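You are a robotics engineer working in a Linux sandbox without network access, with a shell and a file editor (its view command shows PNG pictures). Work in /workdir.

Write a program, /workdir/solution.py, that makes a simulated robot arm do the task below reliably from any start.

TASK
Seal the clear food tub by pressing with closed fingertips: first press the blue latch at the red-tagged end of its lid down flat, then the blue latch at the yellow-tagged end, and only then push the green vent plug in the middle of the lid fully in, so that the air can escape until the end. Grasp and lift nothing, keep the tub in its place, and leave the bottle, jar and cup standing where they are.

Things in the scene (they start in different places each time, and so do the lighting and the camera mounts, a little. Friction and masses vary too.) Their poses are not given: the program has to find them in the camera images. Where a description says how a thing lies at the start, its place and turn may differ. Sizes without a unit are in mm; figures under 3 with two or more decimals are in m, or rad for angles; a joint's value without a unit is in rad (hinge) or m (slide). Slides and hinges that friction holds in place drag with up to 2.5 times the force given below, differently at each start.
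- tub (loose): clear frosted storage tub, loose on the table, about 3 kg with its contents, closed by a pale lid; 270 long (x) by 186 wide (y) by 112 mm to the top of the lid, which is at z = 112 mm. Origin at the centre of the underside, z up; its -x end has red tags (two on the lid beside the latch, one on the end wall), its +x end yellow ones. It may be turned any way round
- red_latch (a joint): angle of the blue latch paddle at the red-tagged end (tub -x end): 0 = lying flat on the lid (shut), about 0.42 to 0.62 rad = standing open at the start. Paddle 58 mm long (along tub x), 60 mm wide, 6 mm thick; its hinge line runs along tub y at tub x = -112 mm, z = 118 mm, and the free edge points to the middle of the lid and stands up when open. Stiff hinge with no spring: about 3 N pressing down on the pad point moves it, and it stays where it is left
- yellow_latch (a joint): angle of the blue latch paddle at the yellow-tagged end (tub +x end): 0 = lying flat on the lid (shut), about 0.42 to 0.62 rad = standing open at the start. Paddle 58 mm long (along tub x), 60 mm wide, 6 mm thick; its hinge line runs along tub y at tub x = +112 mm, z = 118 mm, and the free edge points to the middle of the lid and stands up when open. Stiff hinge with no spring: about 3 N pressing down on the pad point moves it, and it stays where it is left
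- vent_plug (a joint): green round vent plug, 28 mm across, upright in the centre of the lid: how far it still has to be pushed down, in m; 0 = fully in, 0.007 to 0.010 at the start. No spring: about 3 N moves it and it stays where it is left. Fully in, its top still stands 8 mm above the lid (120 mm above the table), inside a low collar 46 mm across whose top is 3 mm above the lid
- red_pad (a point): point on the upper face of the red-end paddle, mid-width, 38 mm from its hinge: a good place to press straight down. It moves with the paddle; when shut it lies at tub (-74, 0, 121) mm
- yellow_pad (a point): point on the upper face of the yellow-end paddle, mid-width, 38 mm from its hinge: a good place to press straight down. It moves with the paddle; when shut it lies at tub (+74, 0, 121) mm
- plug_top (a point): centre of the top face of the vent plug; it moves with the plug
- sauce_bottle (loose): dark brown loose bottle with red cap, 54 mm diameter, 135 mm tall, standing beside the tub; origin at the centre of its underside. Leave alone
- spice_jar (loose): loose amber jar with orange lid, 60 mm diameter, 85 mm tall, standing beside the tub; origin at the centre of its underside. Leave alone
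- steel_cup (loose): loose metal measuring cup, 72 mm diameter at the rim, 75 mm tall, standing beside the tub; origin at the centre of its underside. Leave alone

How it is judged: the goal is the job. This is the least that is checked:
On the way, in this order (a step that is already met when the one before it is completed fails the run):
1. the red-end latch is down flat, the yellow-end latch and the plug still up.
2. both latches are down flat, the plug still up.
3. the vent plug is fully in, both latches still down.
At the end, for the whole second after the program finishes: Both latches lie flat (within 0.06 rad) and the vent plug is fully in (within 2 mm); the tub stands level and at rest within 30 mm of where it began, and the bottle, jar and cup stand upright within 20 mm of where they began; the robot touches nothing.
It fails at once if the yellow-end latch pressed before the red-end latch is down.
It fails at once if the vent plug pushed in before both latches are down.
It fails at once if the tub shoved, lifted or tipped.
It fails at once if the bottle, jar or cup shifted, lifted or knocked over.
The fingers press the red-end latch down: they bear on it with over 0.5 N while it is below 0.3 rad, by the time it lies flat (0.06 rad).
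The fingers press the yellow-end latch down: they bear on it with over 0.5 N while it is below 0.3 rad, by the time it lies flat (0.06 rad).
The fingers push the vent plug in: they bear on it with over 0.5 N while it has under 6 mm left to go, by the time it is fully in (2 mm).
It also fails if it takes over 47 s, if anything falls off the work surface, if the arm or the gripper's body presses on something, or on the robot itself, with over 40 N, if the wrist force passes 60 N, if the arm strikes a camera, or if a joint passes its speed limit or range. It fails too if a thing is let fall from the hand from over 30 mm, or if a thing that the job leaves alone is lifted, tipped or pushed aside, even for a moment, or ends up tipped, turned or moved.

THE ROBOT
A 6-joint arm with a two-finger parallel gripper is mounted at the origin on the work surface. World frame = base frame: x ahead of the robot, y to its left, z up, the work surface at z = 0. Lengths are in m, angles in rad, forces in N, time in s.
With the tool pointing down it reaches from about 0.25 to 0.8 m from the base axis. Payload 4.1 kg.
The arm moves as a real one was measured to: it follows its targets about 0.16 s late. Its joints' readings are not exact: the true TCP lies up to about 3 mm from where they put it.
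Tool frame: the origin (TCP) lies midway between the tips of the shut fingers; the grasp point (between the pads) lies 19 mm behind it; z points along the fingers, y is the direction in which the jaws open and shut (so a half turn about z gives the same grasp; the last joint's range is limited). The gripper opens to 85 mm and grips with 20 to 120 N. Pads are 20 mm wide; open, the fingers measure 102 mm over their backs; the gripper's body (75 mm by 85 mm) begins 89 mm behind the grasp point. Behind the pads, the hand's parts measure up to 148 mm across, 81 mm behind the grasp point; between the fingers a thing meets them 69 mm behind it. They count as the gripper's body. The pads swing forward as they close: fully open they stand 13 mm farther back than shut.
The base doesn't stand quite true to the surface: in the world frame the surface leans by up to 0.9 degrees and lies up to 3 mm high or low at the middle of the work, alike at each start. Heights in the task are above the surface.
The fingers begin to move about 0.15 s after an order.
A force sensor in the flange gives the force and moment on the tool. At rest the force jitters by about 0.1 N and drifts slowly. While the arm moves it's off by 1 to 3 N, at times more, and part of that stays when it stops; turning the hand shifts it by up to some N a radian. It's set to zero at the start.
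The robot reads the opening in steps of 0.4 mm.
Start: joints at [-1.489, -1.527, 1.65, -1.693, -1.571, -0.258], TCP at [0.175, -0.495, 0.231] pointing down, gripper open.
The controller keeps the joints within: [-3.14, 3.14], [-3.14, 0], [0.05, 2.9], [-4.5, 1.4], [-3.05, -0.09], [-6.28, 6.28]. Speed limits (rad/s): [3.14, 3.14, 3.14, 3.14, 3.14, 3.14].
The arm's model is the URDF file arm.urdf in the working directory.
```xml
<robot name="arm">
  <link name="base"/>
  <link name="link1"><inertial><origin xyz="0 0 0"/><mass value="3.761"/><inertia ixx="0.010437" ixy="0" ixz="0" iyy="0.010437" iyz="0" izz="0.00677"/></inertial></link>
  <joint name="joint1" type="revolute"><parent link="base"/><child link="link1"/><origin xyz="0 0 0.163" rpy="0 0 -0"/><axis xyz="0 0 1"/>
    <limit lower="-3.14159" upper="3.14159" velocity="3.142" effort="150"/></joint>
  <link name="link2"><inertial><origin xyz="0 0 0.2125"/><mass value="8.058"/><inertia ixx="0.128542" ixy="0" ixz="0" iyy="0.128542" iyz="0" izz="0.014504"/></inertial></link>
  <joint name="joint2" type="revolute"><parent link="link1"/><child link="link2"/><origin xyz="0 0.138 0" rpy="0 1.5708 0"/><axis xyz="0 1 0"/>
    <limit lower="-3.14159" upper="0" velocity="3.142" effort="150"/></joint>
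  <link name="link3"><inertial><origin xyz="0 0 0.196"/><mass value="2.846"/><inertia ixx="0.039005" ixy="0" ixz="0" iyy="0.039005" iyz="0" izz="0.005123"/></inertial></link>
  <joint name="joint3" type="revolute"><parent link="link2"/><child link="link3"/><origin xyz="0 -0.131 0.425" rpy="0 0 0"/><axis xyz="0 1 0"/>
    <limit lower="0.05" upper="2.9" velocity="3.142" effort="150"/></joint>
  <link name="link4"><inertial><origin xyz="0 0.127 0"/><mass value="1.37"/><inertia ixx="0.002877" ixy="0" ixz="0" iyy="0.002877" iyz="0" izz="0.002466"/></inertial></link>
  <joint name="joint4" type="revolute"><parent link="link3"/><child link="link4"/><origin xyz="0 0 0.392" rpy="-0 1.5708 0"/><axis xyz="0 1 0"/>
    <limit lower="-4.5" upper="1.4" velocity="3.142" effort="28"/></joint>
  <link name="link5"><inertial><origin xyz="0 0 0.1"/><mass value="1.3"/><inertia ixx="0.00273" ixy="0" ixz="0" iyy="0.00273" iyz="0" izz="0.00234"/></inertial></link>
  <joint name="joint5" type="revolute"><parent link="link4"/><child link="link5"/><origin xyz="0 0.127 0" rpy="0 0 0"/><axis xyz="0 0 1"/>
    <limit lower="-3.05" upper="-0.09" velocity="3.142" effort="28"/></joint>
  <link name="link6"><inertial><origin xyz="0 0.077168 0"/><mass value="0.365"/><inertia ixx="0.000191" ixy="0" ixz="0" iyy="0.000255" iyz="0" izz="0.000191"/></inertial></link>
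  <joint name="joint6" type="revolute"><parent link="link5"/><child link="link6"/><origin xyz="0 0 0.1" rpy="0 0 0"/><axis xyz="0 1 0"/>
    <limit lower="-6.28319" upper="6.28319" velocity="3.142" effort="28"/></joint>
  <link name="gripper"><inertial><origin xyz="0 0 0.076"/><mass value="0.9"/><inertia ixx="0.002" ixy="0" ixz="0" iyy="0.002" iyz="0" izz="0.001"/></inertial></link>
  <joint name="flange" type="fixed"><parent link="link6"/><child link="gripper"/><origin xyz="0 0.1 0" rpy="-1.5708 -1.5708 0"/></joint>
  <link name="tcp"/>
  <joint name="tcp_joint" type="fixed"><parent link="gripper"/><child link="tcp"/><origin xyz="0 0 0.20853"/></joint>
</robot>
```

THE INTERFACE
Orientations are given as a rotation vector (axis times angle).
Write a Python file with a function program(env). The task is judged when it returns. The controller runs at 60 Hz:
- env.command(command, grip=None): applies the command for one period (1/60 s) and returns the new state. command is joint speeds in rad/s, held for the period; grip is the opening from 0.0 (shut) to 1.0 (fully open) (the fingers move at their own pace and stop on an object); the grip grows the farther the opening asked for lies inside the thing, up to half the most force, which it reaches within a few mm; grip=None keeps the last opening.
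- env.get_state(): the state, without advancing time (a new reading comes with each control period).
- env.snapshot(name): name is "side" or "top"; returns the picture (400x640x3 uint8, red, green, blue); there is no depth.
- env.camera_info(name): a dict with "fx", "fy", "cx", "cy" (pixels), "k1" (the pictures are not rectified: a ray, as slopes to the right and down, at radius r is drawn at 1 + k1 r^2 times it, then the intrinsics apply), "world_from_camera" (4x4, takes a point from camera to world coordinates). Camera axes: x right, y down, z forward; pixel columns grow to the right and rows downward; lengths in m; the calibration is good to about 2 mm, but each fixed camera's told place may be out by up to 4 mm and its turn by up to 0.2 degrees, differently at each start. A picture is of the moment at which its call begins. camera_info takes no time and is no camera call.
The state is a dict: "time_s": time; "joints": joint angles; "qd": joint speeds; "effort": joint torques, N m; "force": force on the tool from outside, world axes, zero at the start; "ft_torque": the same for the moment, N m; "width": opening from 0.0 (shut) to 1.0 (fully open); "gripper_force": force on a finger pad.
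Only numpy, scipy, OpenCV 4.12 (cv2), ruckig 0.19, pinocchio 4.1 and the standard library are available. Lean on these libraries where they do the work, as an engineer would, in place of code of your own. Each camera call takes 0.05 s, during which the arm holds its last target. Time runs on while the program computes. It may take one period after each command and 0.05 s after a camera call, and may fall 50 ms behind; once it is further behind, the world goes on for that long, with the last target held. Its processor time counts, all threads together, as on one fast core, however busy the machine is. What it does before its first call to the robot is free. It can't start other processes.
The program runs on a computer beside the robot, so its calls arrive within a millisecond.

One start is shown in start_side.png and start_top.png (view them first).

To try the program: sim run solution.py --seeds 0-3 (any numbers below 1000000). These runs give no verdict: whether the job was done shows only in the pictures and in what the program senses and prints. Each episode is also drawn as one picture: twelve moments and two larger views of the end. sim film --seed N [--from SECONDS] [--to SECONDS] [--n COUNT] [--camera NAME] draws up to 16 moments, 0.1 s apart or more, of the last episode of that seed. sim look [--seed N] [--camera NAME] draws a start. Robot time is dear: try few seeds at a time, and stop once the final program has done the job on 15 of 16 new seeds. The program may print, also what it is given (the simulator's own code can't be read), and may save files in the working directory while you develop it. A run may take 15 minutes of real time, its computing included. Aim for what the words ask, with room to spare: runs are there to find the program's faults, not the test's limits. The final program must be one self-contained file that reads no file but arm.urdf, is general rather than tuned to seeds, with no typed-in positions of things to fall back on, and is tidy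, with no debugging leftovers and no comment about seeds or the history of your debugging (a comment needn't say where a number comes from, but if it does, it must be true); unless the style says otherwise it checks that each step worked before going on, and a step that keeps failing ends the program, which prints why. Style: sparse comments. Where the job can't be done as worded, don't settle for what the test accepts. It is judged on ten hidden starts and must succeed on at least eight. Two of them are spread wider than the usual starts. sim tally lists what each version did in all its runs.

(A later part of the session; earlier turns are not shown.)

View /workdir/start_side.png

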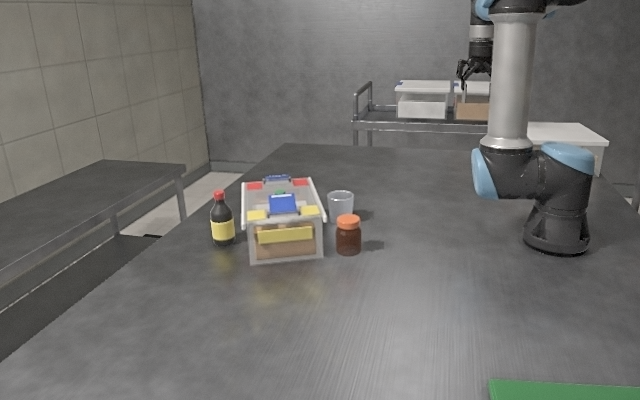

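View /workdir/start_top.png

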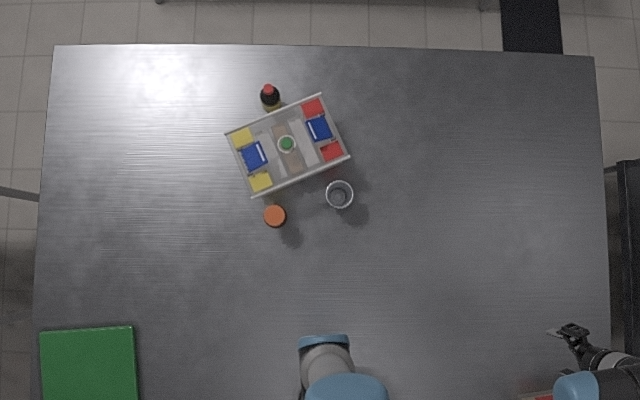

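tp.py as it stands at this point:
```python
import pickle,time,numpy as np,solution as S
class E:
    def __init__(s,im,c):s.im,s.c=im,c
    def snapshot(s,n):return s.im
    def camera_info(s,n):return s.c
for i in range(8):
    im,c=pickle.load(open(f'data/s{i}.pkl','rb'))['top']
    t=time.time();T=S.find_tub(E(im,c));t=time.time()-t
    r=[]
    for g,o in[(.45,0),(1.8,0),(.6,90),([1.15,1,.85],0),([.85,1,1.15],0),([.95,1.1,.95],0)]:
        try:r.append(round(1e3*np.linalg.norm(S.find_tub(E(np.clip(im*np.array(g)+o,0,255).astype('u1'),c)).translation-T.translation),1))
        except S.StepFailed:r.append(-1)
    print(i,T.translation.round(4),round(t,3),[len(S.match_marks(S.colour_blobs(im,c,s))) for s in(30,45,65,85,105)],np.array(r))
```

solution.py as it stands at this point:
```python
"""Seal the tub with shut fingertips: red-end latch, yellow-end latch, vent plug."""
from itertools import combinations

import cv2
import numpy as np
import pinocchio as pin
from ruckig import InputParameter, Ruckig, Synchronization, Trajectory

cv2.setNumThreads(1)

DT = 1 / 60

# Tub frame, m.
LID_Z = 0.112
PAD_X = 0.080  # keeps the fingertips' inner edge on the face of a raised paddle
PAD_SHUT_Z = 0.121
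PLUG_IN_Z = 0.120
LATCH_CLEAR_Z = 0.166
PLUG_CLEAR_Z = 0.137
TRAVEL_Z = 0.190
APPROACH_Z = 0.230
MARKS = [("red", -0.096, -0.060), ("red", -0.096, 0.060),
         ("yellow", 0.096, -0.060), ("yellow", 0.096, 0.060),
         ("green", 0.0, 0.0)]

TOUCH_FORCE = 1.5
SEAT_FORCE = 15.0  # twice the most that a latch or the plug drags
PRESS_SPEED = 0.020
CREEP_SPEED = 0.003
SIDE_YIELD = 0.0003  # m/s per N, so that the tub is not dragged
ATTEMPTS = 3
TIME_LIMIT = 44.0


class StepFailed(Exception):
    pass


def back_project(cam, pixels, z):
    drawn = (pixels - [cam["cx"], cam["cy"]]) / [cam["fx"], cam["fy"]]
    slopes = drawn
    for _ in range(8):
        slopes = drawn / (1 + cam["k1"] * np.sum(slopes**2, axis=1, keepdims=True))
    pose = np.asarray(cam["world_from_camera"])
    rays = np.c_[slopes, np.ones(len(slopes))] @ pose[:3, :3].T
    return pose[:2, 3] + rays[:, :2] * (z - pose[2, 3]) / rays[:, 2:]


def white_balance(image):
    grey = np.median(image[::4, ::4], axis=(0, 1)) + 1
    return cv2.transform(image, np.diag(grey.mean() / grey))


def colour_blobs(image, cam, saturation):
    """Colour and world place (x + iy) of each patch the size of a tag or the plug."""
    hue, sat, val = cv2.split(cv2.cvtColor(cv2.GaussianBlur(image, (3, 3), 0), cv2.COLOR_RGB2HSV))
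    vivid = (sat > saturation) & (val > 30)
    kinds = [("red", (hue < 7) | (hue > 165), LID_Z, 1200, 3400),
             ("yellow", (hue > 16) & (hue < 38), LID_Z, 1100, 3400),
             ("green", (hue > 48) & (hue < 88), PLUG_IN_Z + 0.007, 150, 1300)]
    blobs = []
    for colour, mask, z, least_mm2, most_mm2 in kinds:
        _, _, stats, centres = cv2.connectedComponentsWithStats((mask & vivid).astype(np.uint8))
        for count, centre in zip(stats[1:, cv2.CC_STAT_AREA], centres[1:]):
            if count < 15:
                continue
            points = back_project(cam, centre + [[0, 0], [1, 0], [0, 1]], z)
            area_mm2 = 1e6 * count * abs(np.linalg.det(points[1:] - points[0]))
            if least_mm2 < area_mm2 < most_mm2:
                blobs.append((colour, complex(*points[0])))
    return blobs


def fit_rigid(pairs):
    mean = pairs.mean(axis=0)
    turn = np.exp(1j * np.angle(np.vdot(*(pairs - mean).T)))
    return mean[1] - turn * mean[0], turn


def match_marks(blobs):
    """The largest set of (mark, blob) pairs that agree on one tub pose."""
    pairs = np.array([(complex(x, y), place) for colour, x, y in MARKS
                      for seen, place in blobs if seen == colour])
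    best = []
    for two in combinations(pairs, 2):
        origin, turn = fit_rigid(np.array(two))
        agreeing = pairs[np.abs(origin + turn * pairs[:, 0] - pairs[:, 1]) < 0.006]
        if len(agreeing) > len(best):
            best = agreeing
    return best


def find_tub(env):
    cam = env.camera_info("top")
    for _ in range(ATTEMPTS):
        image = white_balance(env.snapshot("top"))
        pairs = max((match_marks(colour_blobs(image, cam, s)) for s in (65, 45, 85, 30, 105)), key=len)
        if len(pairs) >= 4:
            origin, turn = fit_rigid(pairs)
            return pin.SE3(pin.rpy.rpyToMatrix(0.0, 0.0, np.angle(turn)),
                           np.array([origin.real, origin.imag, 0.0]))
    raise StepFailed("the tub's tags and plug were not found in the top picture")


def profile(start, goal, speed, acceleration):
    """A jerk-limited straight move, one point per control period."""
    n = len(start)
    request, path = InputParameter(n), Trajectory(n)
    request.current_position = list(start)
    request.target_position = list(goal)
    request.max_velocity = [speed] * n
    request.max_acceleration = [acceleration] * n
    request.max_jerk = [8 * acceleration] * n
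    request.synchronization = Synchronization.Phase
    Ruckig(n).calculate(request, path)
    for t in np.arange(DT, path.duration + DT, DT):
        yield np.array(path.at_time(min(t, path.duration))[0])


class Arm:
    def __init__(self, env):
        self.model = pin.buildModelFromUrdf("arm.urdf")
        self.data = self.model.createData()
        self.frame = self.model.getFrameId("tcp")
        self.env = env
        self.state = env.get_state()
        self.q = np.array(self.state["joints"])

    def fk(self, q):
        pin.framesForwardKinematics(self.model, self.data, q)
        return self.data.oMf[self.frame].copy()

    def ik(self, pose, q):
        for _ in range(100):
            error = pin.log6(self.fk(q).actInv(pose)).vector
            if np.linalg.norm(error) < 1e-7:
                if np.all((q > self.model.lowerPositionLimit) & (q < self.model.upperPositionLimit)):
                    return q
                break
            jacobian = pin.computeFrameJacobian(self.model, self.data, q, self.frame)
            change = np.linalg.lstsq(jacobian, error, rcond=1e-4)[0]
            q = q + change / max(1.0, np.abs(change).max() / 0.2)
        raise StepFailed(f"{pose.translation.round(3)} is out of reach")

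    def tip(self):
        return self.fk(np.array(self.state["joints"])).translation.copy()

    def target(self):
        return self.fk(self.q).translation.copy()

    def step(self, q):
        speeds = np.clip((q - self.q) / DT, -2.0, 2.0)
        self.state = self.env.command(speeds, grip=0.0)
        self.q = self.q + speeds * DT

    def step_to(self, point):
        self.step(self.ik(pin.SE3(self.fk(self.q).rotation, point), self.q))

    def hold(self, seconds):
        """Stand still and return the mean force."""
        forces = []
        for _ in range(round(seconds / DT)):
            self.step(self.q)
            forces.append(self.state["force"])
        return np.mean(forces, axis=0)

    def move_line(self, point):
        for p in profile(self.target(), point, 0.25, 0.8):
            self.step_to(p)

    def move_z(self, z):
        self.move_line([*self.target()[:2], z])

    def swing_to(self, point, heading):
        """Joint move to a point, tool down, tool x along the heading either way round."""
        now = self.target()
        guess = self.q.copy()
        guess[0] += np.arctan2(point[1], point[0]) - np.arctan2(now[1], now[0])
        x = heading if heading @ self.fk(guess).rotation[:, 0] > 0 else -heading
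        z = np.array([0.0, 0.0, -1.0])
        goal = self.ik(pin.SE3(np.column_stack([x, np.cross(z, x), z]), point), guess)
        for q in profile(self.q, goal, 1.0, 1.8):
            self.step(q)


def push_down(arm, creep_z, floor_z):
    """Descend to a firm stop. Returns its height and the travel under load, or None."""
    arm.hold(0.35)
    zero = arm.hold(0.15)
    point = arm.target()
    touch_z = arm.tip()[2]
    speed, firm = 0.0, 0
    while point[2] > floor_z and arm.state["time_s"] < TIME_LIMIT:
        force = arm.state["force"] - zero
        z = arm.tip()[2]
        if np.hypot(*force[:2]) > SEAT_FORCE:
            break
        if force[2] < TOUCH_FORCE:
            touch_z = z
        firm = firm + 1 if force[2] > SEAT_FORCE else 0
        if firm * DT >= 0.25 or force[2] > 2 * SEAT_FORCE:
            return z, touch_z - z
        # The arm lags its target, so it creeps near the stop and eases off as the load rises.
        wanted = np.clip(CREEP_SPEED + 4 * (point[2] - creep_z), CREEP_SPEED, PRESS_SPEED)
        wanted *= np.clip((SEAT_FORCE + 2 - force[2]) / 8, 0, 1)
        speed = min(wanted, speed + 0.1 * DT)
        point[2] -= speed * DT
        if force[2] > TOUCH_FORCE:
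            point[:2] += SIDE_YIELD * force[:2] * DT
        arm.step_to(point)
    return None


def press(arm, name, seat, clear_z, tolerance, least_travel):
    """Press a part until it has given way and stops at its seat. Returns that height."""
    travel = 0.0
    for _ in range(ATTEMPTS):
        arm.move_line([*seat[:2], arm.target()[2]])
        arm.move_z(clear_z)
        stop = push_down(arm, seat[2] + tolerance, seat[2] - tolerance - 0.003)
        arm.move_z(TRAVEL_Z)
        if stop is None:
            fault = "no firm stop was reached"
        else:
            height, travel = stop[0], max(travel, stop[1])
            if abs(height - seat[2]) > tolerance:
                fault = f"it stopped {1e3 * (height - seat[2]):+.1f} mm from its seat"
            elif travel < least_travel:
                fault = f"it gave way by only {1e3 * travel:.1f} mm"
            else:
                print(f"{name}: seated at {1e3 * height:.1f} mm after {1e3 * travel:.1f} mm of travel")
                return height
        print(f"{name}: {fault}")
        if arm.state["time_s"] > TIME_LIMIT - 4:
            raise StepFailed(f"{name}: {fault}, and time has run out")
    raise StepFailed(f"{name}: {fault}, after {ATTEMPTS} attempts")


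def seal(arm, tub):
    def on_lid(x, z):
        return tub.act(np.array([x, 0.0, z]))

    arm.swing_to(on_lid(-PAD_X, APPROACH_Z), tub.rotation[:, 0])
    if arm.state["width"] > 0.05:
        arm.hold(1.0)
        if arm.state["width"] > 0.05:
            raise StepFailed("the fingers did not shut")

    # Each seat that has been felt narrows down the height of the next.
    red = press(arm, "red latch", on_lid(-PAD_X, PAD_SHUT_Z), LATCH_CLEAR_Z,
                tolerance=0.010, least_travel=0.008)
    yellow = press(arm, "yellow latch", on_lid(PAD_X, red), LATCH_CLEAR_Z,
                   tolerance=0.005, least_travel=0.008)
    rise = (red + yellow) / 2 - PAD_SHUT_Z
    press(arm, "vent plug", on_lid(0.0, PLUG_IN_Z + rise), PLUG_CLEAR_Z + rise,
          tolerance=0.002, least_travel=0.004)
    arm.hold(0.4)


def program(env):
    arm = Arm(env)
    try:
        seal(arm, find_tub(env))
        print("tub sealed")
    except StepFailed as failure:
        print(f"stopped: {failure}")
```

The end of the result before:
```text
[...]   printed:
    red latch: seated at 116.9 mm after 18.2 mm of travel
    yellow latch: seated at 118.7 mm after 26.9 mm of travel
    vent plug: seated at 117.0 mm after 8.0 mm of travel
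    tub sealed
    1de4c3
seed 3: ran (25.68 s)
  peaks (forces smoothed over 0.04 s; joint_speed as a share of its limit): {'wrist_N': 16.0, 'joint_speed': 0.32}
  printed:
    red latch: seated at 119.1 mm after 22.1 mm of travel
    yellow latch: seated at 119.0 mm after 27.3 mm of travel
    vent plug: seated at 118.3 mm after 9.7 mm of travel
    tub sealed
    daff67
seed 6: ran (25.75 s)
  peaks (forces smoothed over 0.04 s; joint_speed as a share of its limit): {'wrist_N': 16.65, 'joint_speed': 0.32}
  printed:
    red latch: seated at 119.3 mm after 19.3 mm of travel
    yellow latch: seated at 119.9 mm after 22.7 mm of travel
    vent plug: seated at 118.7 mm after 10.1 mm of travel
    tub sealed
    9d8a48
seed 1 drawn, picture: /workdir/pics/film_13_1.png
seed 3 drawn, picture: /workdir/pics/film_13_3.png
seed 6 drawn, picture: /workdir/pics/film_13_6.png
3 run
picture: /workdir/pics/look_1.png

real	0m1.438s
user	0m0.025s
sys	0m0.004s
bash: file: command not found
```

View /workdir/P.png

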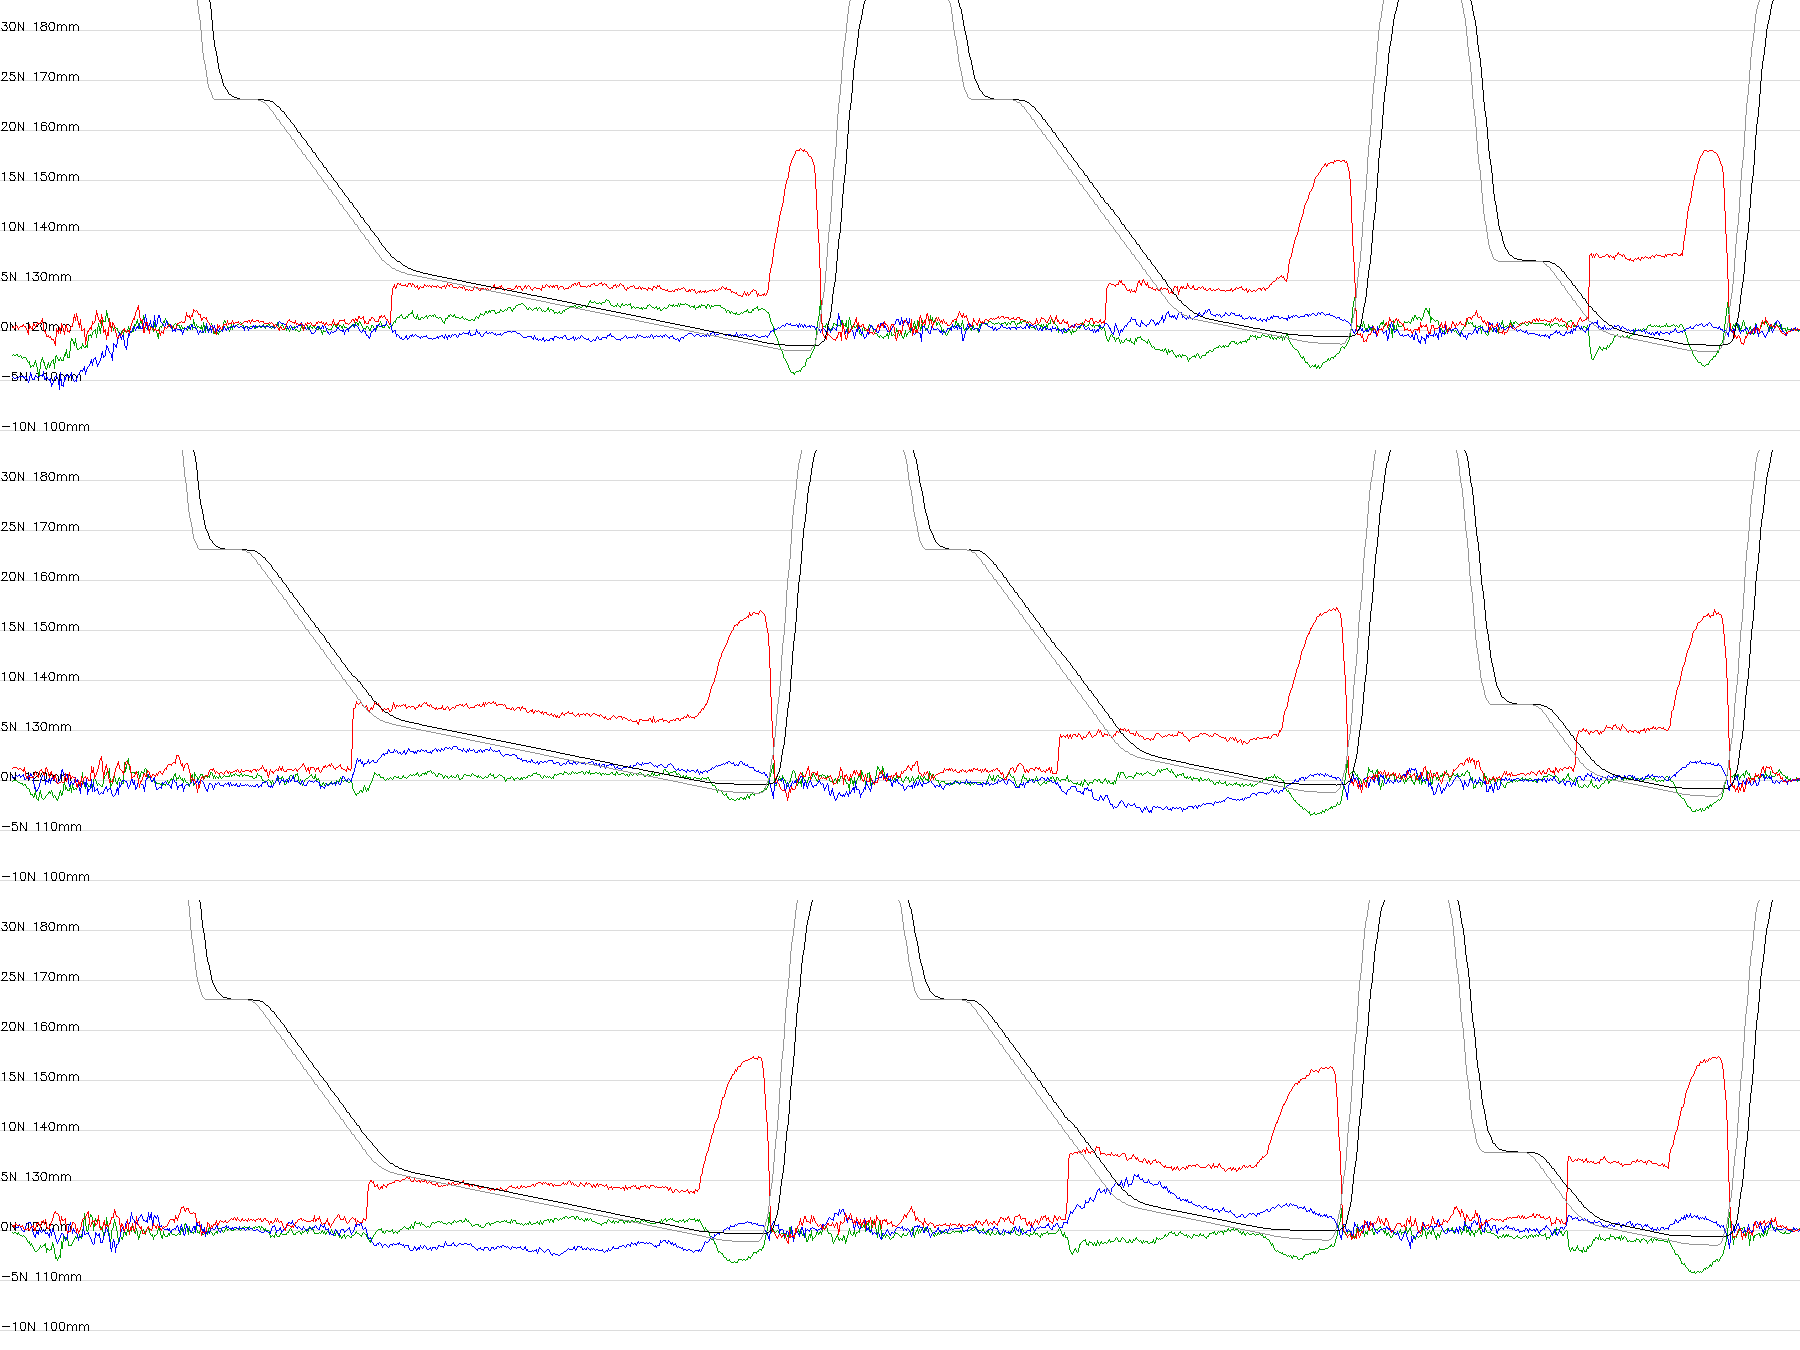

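```bash
cd /workdir; for s in $(seq 21 69); do sim look --seed $s --camera top >/dev/null; done
cat > tl.py <<'E'
import pickle,glob,cv2,numpy as np,solution as S
c=pickle.load(open('data/s0.pkl','rb'))['top'][1]
for f in sorted(glob.glob('pics/look_*'))+['start_top.png']:
    im=cv2.imread(f)[...,::-1].copy();assert im.shape==(400,640,3),im.shape
    im=S.white_balance(im);m=[S.match_marks(S.colour_blobs(im,c,s)) for s in(30,45,65,85,105)]
    b=max(m,key=len);print(f,[len(x) for x in m],np.round(S.fit_rigid(b)[0],2) if len(b) else None)
E
python tl.py
```

```bash
cd /workdir; cat > tk.py <<'E'
import numpy as np,solution as S
class E:
    def __init__(s):s.q=np.array([-1.489,-1.527,1.65,-1.693,-1.571,-.258]);s.Q=[];s.v=0
    def get_state(s):return dict(joints=s.q.copy())
    def command(s,c,grip):s.q=s.q+c/60;s.Q.append(s.q);s.v=max(s.v,abs(c).max());return s.get_state()
Q=[];Z=[];V=[]
for x in(.36,.5,.62,.72):
  for y in(-.3,0,.3):
    for a in np.arange(0,6.28,.785):
        e=E();A=S.Arm(e);h=np.array([np.cos(a),np.sin(a),0]);c=np.array([x,y,0])
        try:
            A.swing_to(c-.08*h+[0,0,.23],h);Z.append(min(A.fk(q).translation[2] for q in e.Q))
            A.move_z(.12);A.move_z(.19);A.move_line(c+.08*h+[0,0,.19]);A.move_z(.12)
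        except S.StepFailed as f:print(x,y,round(a,1),f);continue
        Q+=e.Q;V.append(e.v)
print(np.min(Q,0),np.max(Q,0),min(Z),max(V))
E
python tk.py
```

```text
pics/look_1.png [5, 5, 5, 5, 4] (0.57+0.02j)
pics/look_10.png [5, 5, 5, 5, 4] (0.58+0.11j)
pics/look_11.png [5, 5, 5, 4, 3] (0.58-0.07j)
pics/look_12.png [5, 5, 5, 5, 4] (0.58-0.09j)
pics/look_13.png [5, 5, 5, 5, 4] (0.64-0.11j)
pics/look_14.png [5, 5, 5, 5, 4] (0.58+0.04j)
pics/look_15.png [5, 5, 5, 4, 2] (0.48+0.12j)
pics/look_16.png [5, 5, 5, 4, 3] (0.6-0.08j)
pics/look_17.png [5, 5, 5, 4, 2] (0.57-0.12j)
pics/look_18.png [5, 5, 5, 5, 4] (0.58+0.02j)
pics/look_19.png [5, 5, 5, 4, 2] (0.57+0.01j)
pics/look_2.png [5, 5, 5, 4, 2] (0.63-0.06j)
pics/look_20.png [5, 5, 5, 4, 4] (0.5-0.03j)
pics/look_21.png [5, 5, 5, 4, 2] (0.54+0.04j)
pics/look_22.png [5, 4, 3, 2, 2] (0.58+0.09j)
pics/look_23.png [5, 5, 5, 4, 0] (0.63-0.08j)
pics/look_24.png [5, 5, 5, 5, 4] (0.64-0.11j)
pics/look_25.png [5, 5, 5, 5, 4] (0.46-0.04j)
pics/look_26.png [5, 5, 5, 5, 4] (0.62-0.04j)
pics/look_27.png [5, 5, 5, 5, 4] (0.62-0.08j)
pics/look_28.png [5, 5, 5, 5, 4] (0.49+0.03j)
pics/look_29.png [5, 5, 5, 5, 4] (0.63+0.04j)
pics/look_3.png [5, 5, 5, 5, 4] (0.5-0.18j)
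pics/look_30.png [5, 5, 5, 4, 4] (0.49-0.08j)
pics/look_31.png [5, 5, 5, 5, 3] (0.56+0.08j)
pics/look_32.png [5, 5, 5, 5, 4] (0.65-0.12j)
pics/look_33.png [5, 5, 5, 5, 4] (0.62-0.03j)
pics/look_34.png [5, 5, 5, 5, 4] (0.64+0.15j)
pics/look_35.png [5, 5, 5, 4, 2] (0.59-0.05j)
pics/look_36.png [5, 5, 5, 5, 4] (0.62-0.03j)
pics/look_37.png [5, 5, 5, 5, 4] (0.62-0.07j)
pics/look_38.png [5, 5, 5, 5, 4] (0.58+0.06j)
pics/look_39.png [5, 5, 5, 4, 3] (0.48+0.18j)
pics/look_4.png [5, 5, 5, 5, 4] (0.51-0.02j)
pics/look_40.png [5, 5, 4, 3, 3] (0.55+0.19j)
pics/look_41.png [5, 5, 5, 4, 2] (0.56-0.25j)
pics/look_42.png [5, 5, 5, 5, 4] (0.47+0.16j)
pics/look_43.png [5, 5, 5, 5, 4] (0.55+0.09j)
pics/look_44.png [5, 5, 5, 4, 2] (0.57+0.11j)
pics/look_45.png [5, 5, 5, 5, 4] (0.58+0.12j)
pics/look_46.png [5, 5, 5, 5, 4] (0.68-0.07j)
pics/look_47.png [5, 5, 5, 4, 2] (0.53+0.09j)
pics/look_48.png [5, 5, 5, 5, 4] (0.51-0.15j)
pics/look_49.png [5, 5, 5, 4, 3] (0.45+0.06j)
pics/look_5.png [5, 5, 5, 4, 4] (0.52+0.04j)
pics/look_50.png [5, 5, 5, 4, 4] (0.57+0.11j)
pics/look_6.png [5, 5, 5, 3, 2] (0.58-0.07j)
pics/look_7.png [5, 5, 5, 4, 2] (0.54-0.1j)
pics/look_8.png [5, 5, 5, 4, 3] (0.65-0.11j)
pics/look_9.png [5, 5, 5, 5, 4] (0.54+0.02j)
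start_top.png [5, 5, 5, 5, 3] (0.68+0.12j)
```

```text
0.72 -0.3 2.4 [ 0.777 -0.357  0.23 ] is out of reach
0.72 -0.3 3.1 [ 0.8  -0.3   0.23] is out of reach
0.72 -0.3 5.5 [ 0.758 -0.338  0.19 ] is out of reach
0.72 0.3 0.8 [0.755 0.335 0.19 ] is out of reach
0.72 0.3 3.1 [0.8  0.3  0.23] is out of reach
0.72 0.3 3.9 [0.777 0.356 0.23 ] is out of reach
[-1.48899746 -2.18850541  0.09894501 -1.98967269 -1.571      -2.15925165] [ 0.57557782 -0.47123315  2.38593321 -1.19851372 -1.57079265  1.54631677] 0.22999994291325787 1.7837710490703618
```

View /workdir/pics/look_22.png

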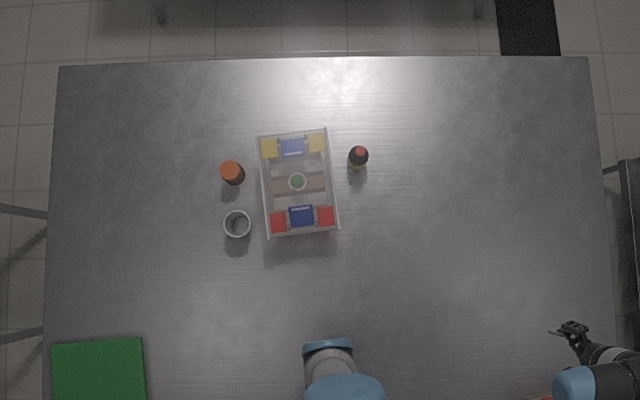

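```bash
cd /workdir; sed -i 's/for s in (65, 45, 85, 30, 105))/for s in SATURATIONS)/; s/^         ("green", 0.0, 0.0)\]/&\n\nSATURATIONS = (65, 45, 85, 30, 20)  # glare pales the tags/' solution.py; python tp.py | cut -c1-35; sim run solution.py --seeds 1000-1007
```

```text
0 [ 0.4596 -0.0227  0.    ] 0.026 [
1 [0.5092 0.0557 0.    ] 0.018 [5, 
2 [ 0.5506 -0.0062  0.    ] 0.019 [
3 [ 0.6108 -0.1508  0.    ] 0.019 [
4 [0.5918 0.0015 0.    ] 0.02 [5, 5
5 [0.5516 0.1719 0.    ] 0.021 [5, 
6 [ 0.6468 -0.1074  0.    ] 0.02 [5
7 [0.5279 0.1183 0.    ] 0.02 [5, 5
seed 1000: ran (26.0 s)
  peaks (forces smoothed over 0.04 s; joint_speed as a share of its limit): {'wrist_N': 17.4, 'joint_speed': 0.32}
  printed:
    red latch: seated at 118.1 mm after 20.2 mm of travel
    yellow latch: seated at 116.9 mm after 28.4 mm of travel
    vent plug: seated at 116.7 mm after 9.4 mm of travel
    tub sealed
seed 1001: ran (25.75 s)
  peaks (forces smoothed over 0.04 s; joint_speed as a share of its limit): {'wrist_N': 16.73, 'joint_speed': 0.32}
  printed:
    red latch: seated at 118.2 mm after 23.4 mm of travel
    yellow latch: seated at 118.4 mm after 30.2 mm of travel
    vent plug: seated at 117.5 mm after 7.7 mm of travel
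    tub sealed
seed 1002: ran (26.1 s)
  peaks (forces smoothed over 0.04 s; joint_speed as a share of its limit): {'wrist_N': 17.25, 'joint_speed': 0.32}
  printed:
    red latch: seated at 119.5 mm after 21.5 mm of travel
    yellow latch: seated at 118.3 mm after 26.3 mm of travel
    vent plug: seated at 118.1 mm after 8.1 mm of travel
    tub sealed
seed 1003: ran (25.7 s)
  peaks (forces smoothed over 0.04 s; joint_speed as a share of its limit): {'wrist_N': 16.03, 'joint_speed': 0.32}
  printed:
    red latch: seated at 120.0 mm after 24.9 mm of travel
    yellow latch: seated at 117.8 mm after 25.5 mm of travel
    vent plug: seated at 118.1 mm after 10.1 mm of travel
    tub sealed
seed 1004: ran (25.87 s)
  peaks (forces smoothed over 0.04 s; joint_speed as a share of its limit): {'wrist_N': 17.12, 'joint_speed': 0.32}
  printed:
    red latch: seated at 119.5 mm after 28.8 mm of travel
    yellow latch: seated at 117.5 mm after 27.5 mm of travel
    vent plug: seated at 117.7 mm after 10.4 mm of travel
    tub sealed
seed 1005: ran (26.25 s)
  peaks (forces smoothed over 0.04 s; joint_speed as a share of its limit): {'wrist_N': 17.94, 'joint_speed': 0.32}
  printed:
    red latch: seated at 117.1 mm after 26.5 mm of travel
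    yellow latch: seated at 116.7 mm after 22.5 mm of travel
    vent plug: seated at 116.1 mm after 9.7 mm of travel
    tub sealed
seed 1006: ran (25.82 s)
  peaks (forces smoothed over 0.04 s; joint_speed as a share of its limit): {'wrist_N': 16.13, 'joint_speed': 0.32}
  printed:
    red latch: seated at 119.3 mm after 22.9 mm of travel
    yellow latch: seated at 119.4 mm after 31.2 mm of travel
    vent plug: seated at 118.5 mm after 9.1 mm of travel
    tub sealed
seed 1007: ran (25.97 s)
  peaks (forces smoothed over 0.04 s; joint_speed as a share of its limit): {'wrist_N': 17.05, 'joint_speed': 0.32}
  printed:
    red latch: seated at 119.3 mm after 28.6 mm of travel
    yellow latch: seated at 117.8 mm after 20.1 mm of travel
    vent plug: seated at 117.8 mm after 10.0 mm of travel
    tub sealed
seed 1000 drawn, picture: /workdir/pics/film_21_1000.png
seed 1001 drawn, picture: /workdir/pics/film_21_1001.png
seed 1002 drawn, picture: /workdir/pics/film_21_1002.png
seed 1003 drawn, picture: /workdir/pics/film_21_1003.png
seed 1004 drawn, picture: /workdir/pics/film_21_1004.png
seed 1005 drawn, picture: /workdir/pics/film_21_1005.png
seed 1006 drawn, picture: /workdir/pics/film_21_1006.png
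seed 1007 drawn, picture: /workdir/pics/film_21_1007.png
8 run
```

```bash
cd /workdir; sim run solution.py --seeds 1008-1015 | grep -v -e drawn -e printed; sim tally; python - <<'E'
import cv2,glob,numpy as np
L=[]
for s in range(1000,1016):
    im=cv2.imread(glob.glob(f'pics/film_*_{s}.png')[0])[675:,600:]
    h=cv2.cvtColor(im,cv2.COLOR_BGR2HSV);m=(h[...,0]>108)&(h[...,0]<122)&(h[...,1]>110);m[:160]=0;m[:,430:]=0;m[320:]=0;m[:,:130]=0
    y,x=[int((np.percentile(v,3)+np.percentile(v,97))/2) for v in np.nonzero(m)]
    c=cv2.resize(im[y-45:y+85,x-90:x+90],None,fx=2.6,fy=2.6,interpolation=cv2.INTER_CUBIC);cv2.putText(c,str(s),(5,20),0,.6,(255,255,255));L.append(c)
cv2.imwrite('S.png',np.vstack([np.hstack(L[i:i+4]) for i in range(0,16,4)]))
E
```

View /workdir/S.png

View /workdir/pics/film_21_1004.png

```text
seed 1008: ran (25.53 s)
  peaks (forces smoothed over 0.04 s; joint_speed as a share of its limit): {'wrist_N': 16.57, 'joint_speed': 0.32}
    red latch: seated at 119.7 mm after 24.9 mm of travel
    yellow latch: seated at 118.7 mm after 22.2 mm of travel
    vent plug: seated at 118.4 mm after 8.4 mm of travel
    tub sealed
seed 1009: ran (25.6 s)
  peaks (forces smoothed over 0.04 s; joint_speed as a share of its limit): {'wrist_N': 16.48, 'joint_speed': 0.32}
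    red latch: seated at 118.3 mm after 27.6 mm of travel
    yellow latch: seated at 117.9 mm after 25.3 mm of travel
    vent plug: seated at 117.3 mm after 8.4 mm of travel
    tub sealed
seed 1010: ran (25.82 s)
  peaks (forces smoothed over 0.04 s; joint_speed as a share of its limit): {'wrist_N': 17.79, 'joint_speed': 0.32}
    red latch: seated at 117.7 mm after 29.2 mm of travel
    yellow latch: seated at 118.0 mm after 19.3 mm of travel
    vent plug: seated at 117.1 mm after 7.7 mm of travel
    tub sealed
seed 1011: ran (25.68 s)
  peaks (forces smoothed over 0.04 s; joint_speed as a share of its limit): {'wrist_N': 16.41, 'joint_speed': 0.32}
    red latch: seated at 119.5 mm after 20.4 mm of travel
    yellow latch: seated at 118.3 mm after 23.3 mm of travel
    vent plug: seated at 118.1 mm after 9.0 mm of travel
    tub sealed
seed 1012: ran (25.0 s)
  peaks (forces smoothed over 0.04 s; joint_speed as a share of its limit): {'wrist_N': 17.09, 'joint_speed': 0.32}
    red latch: seated at 117.6 mm after 24.3 mm of travel
    yellow latch: seated at 119.5 mm after 21.8 mm of travel
    vent plug: seated at 117.7 mm after 8.1 mm of travel
    tub sealed
seed 1013: ran (25.67 s)
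  peaks (forces smoothed over 0.04 s; joint_speed as a share of its limit): {'wrist_N': 16.35, 'joint_speed': 0.32}
    red latch: seated at 119.7 mm after 31.5 mm of travel
    yellow latch: seated at 118.5 mm after 25.4 mm of travel
    vent plug: seated at 118.3 mm after 8.4 mm of travel
    tub sealed
seed 1014: ran (25.72 s)
  peaks (forces smoothed over 0.04 s; joint_speed as a share of its limit): {'wrist_N': 17.67, 'joint_speed': 0.32}
    red latch: seated at 118.2 mm after 25.4 mm of travel
    yellow latch: seated at 117.4 mm after 30.9 mm of travel
    vent plug: seated at 117.0 mm after 9.0 mm of travel
    tub sealed
seed 1015: ran (25.83 s)
  peaks (forces smoothed over 0.04 s; joint_speed as a share of its limit): {'wrist_N': 16.63, 'joint_speed': 0.32}
    red latch: seated at 120.1 mm after 23.5 mm of travel
    yellow latch: seated at 119.6 mm after 23.3 mm of travel
    vent plug: seated at 119.0 mm after 10.1 mm of travel
    tub sealed
8 run
version 1, grab.py: 8 runs, on seeds 0-7; peak wrist force 0 N, highest fall 0 mm, largest shift of a thing to be left alone 0 mm
version 2, dev.py: 2 runs, on seeds 0-1; peak wrist force 21 N, highest fall 0 mm, largest shift of a thing to be left alone 0 mm
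version 3, dev.py: 3 runs, on seeds 1,3,6; peak wrist force 18 N, highest fall 0 mm, largest shift of a thing to be left alone 0 mm
version 4, solution.py as it stands: 16 runs, on seeds 1000-1015; peak wrist force 18 N, highest fall 0 mm, largest shift of a thing to be left alone 0 mm
```

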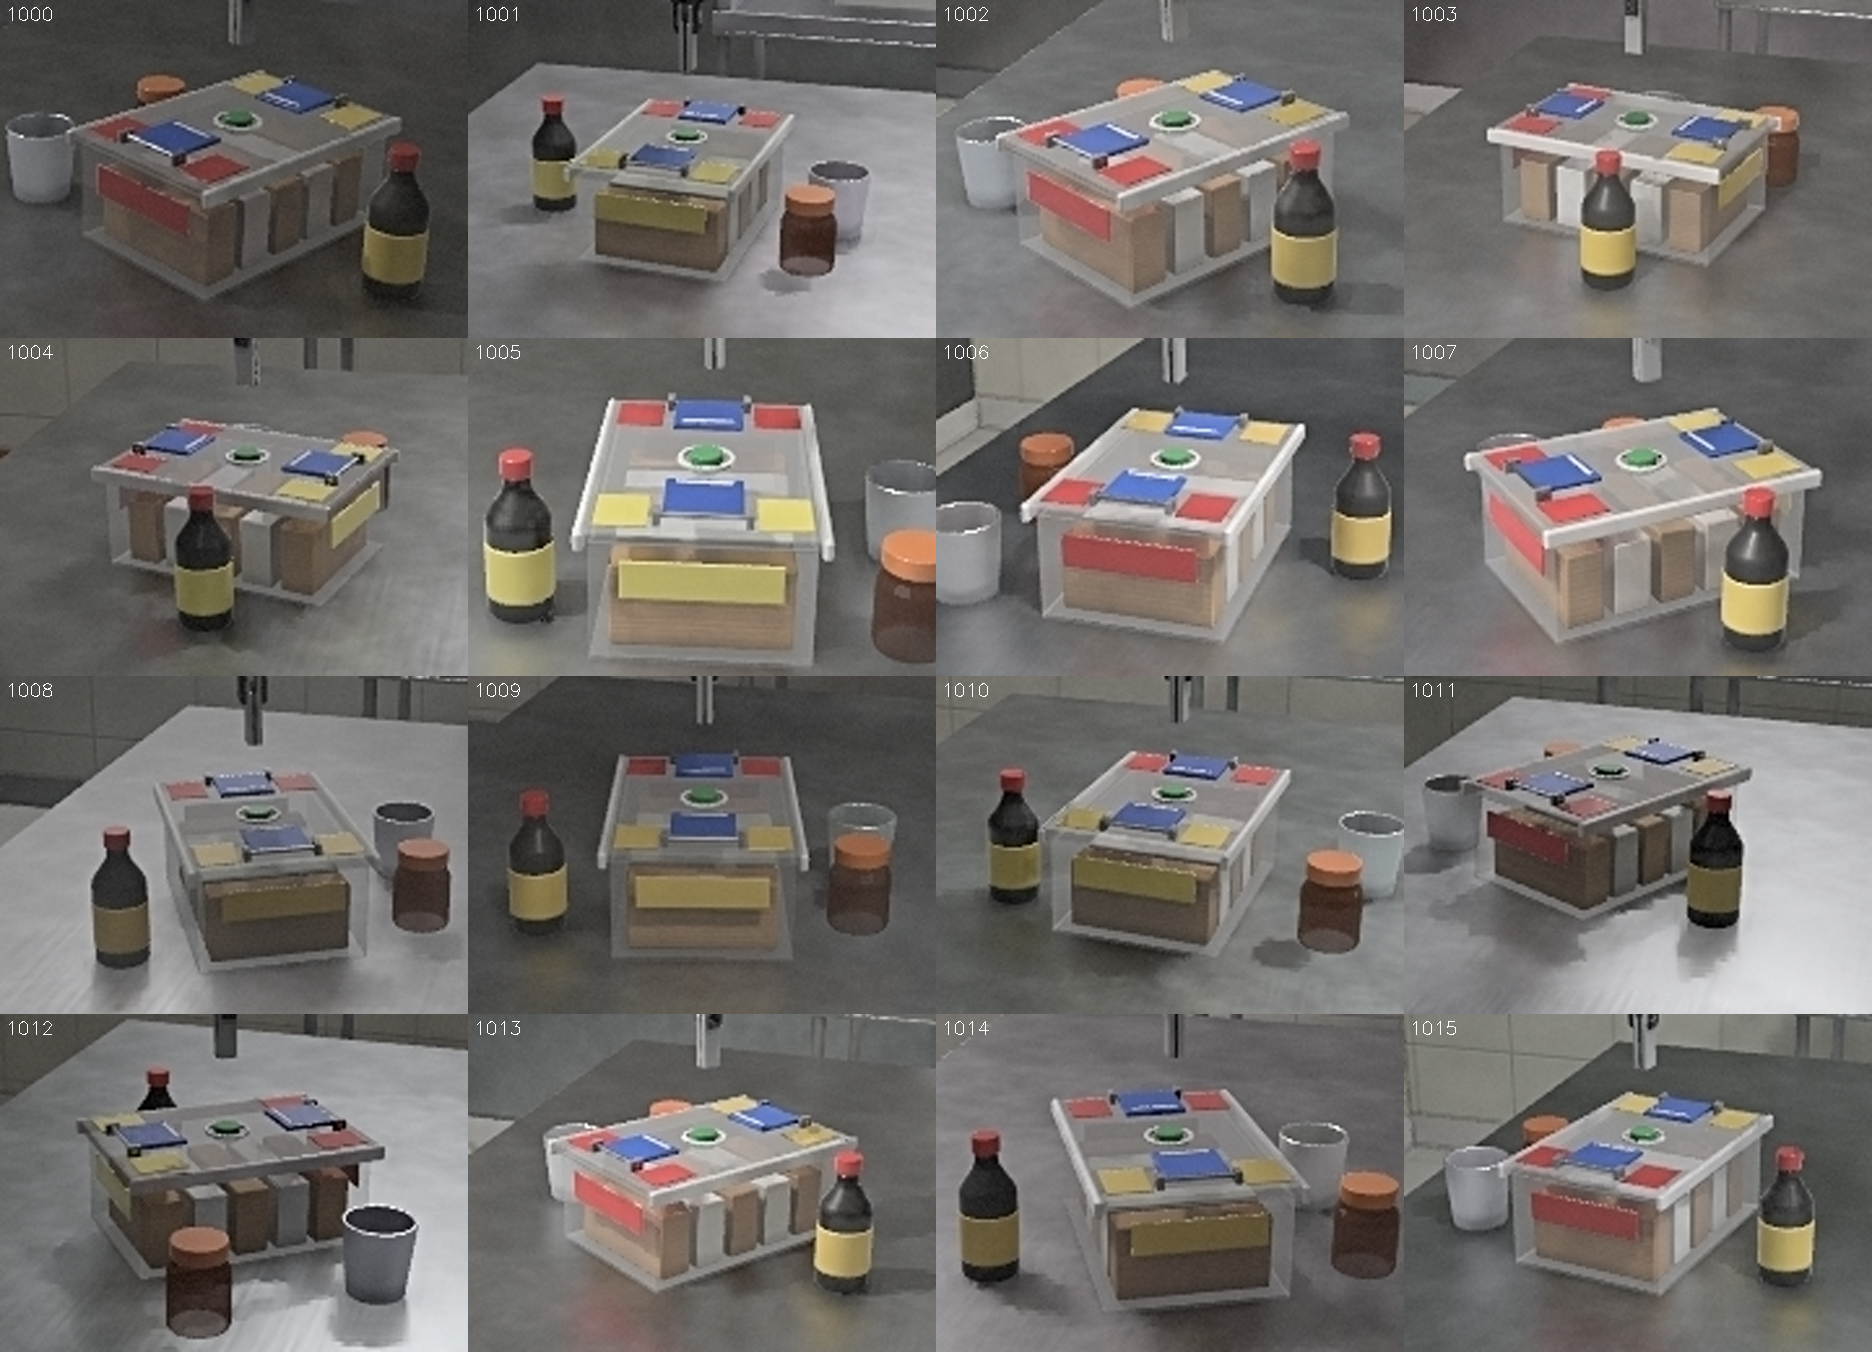

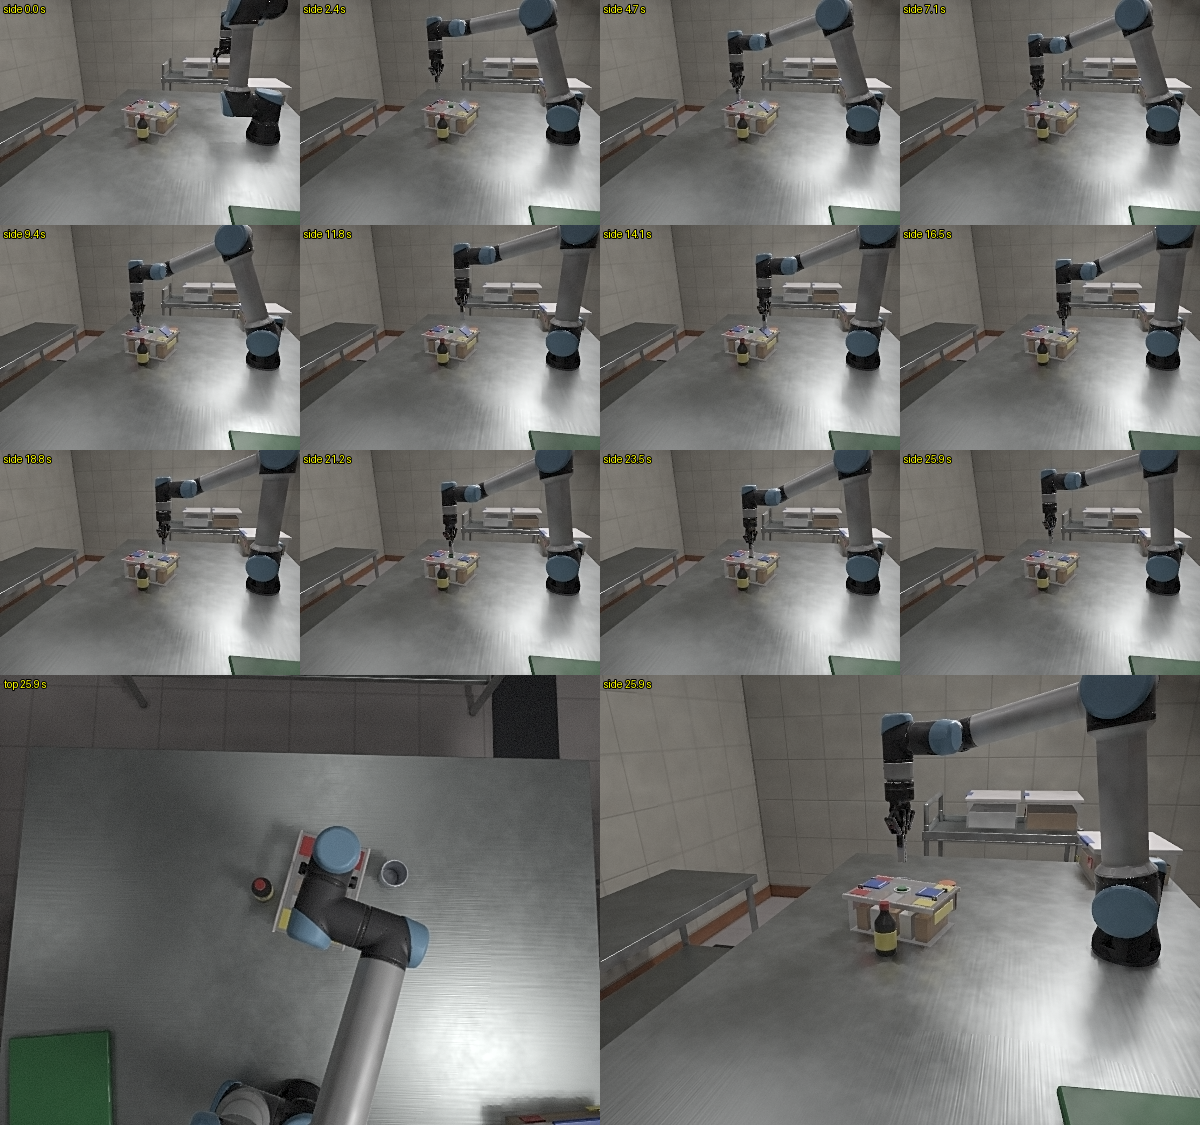

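```bash
cd /workdir; rm -rf data __pycache__ dev.py grab.py view.py meas.py plot.py tp.py tl.py tk.py tail.txt P.png S.png T.png; ls; grep -n '#' solution.py; sim tally | tail -1
```

```text
arm.urdf
pics
solution.py
start_side.png
start_top.png
13:# Tub frame, m.
15:PAD_X = 0.080  # keeps the fingertips' inner edge on the face of a raised paddle
26:SATURATIONS = (65, 45, 85, 30, 20)  # glare pales the tags
29:SEAT_FORCE = 15.0  # twice the most that a latch or the plug drags
32:SIDE_YIELD = 0.0003  # m/s per N, so that the tub is not dragged
205:        # The arm lags its target, so it creeps near the stop and eases off as the load rises.
251:    # Each seat that has been felt narrows down the height of the next.
version 4, solution.py as it stands: 16 runs, on seeds 1000-1015; peak wrist force 18 N, highest fall 0 mm, largest shift of a thing to be left alone 0 mm
```

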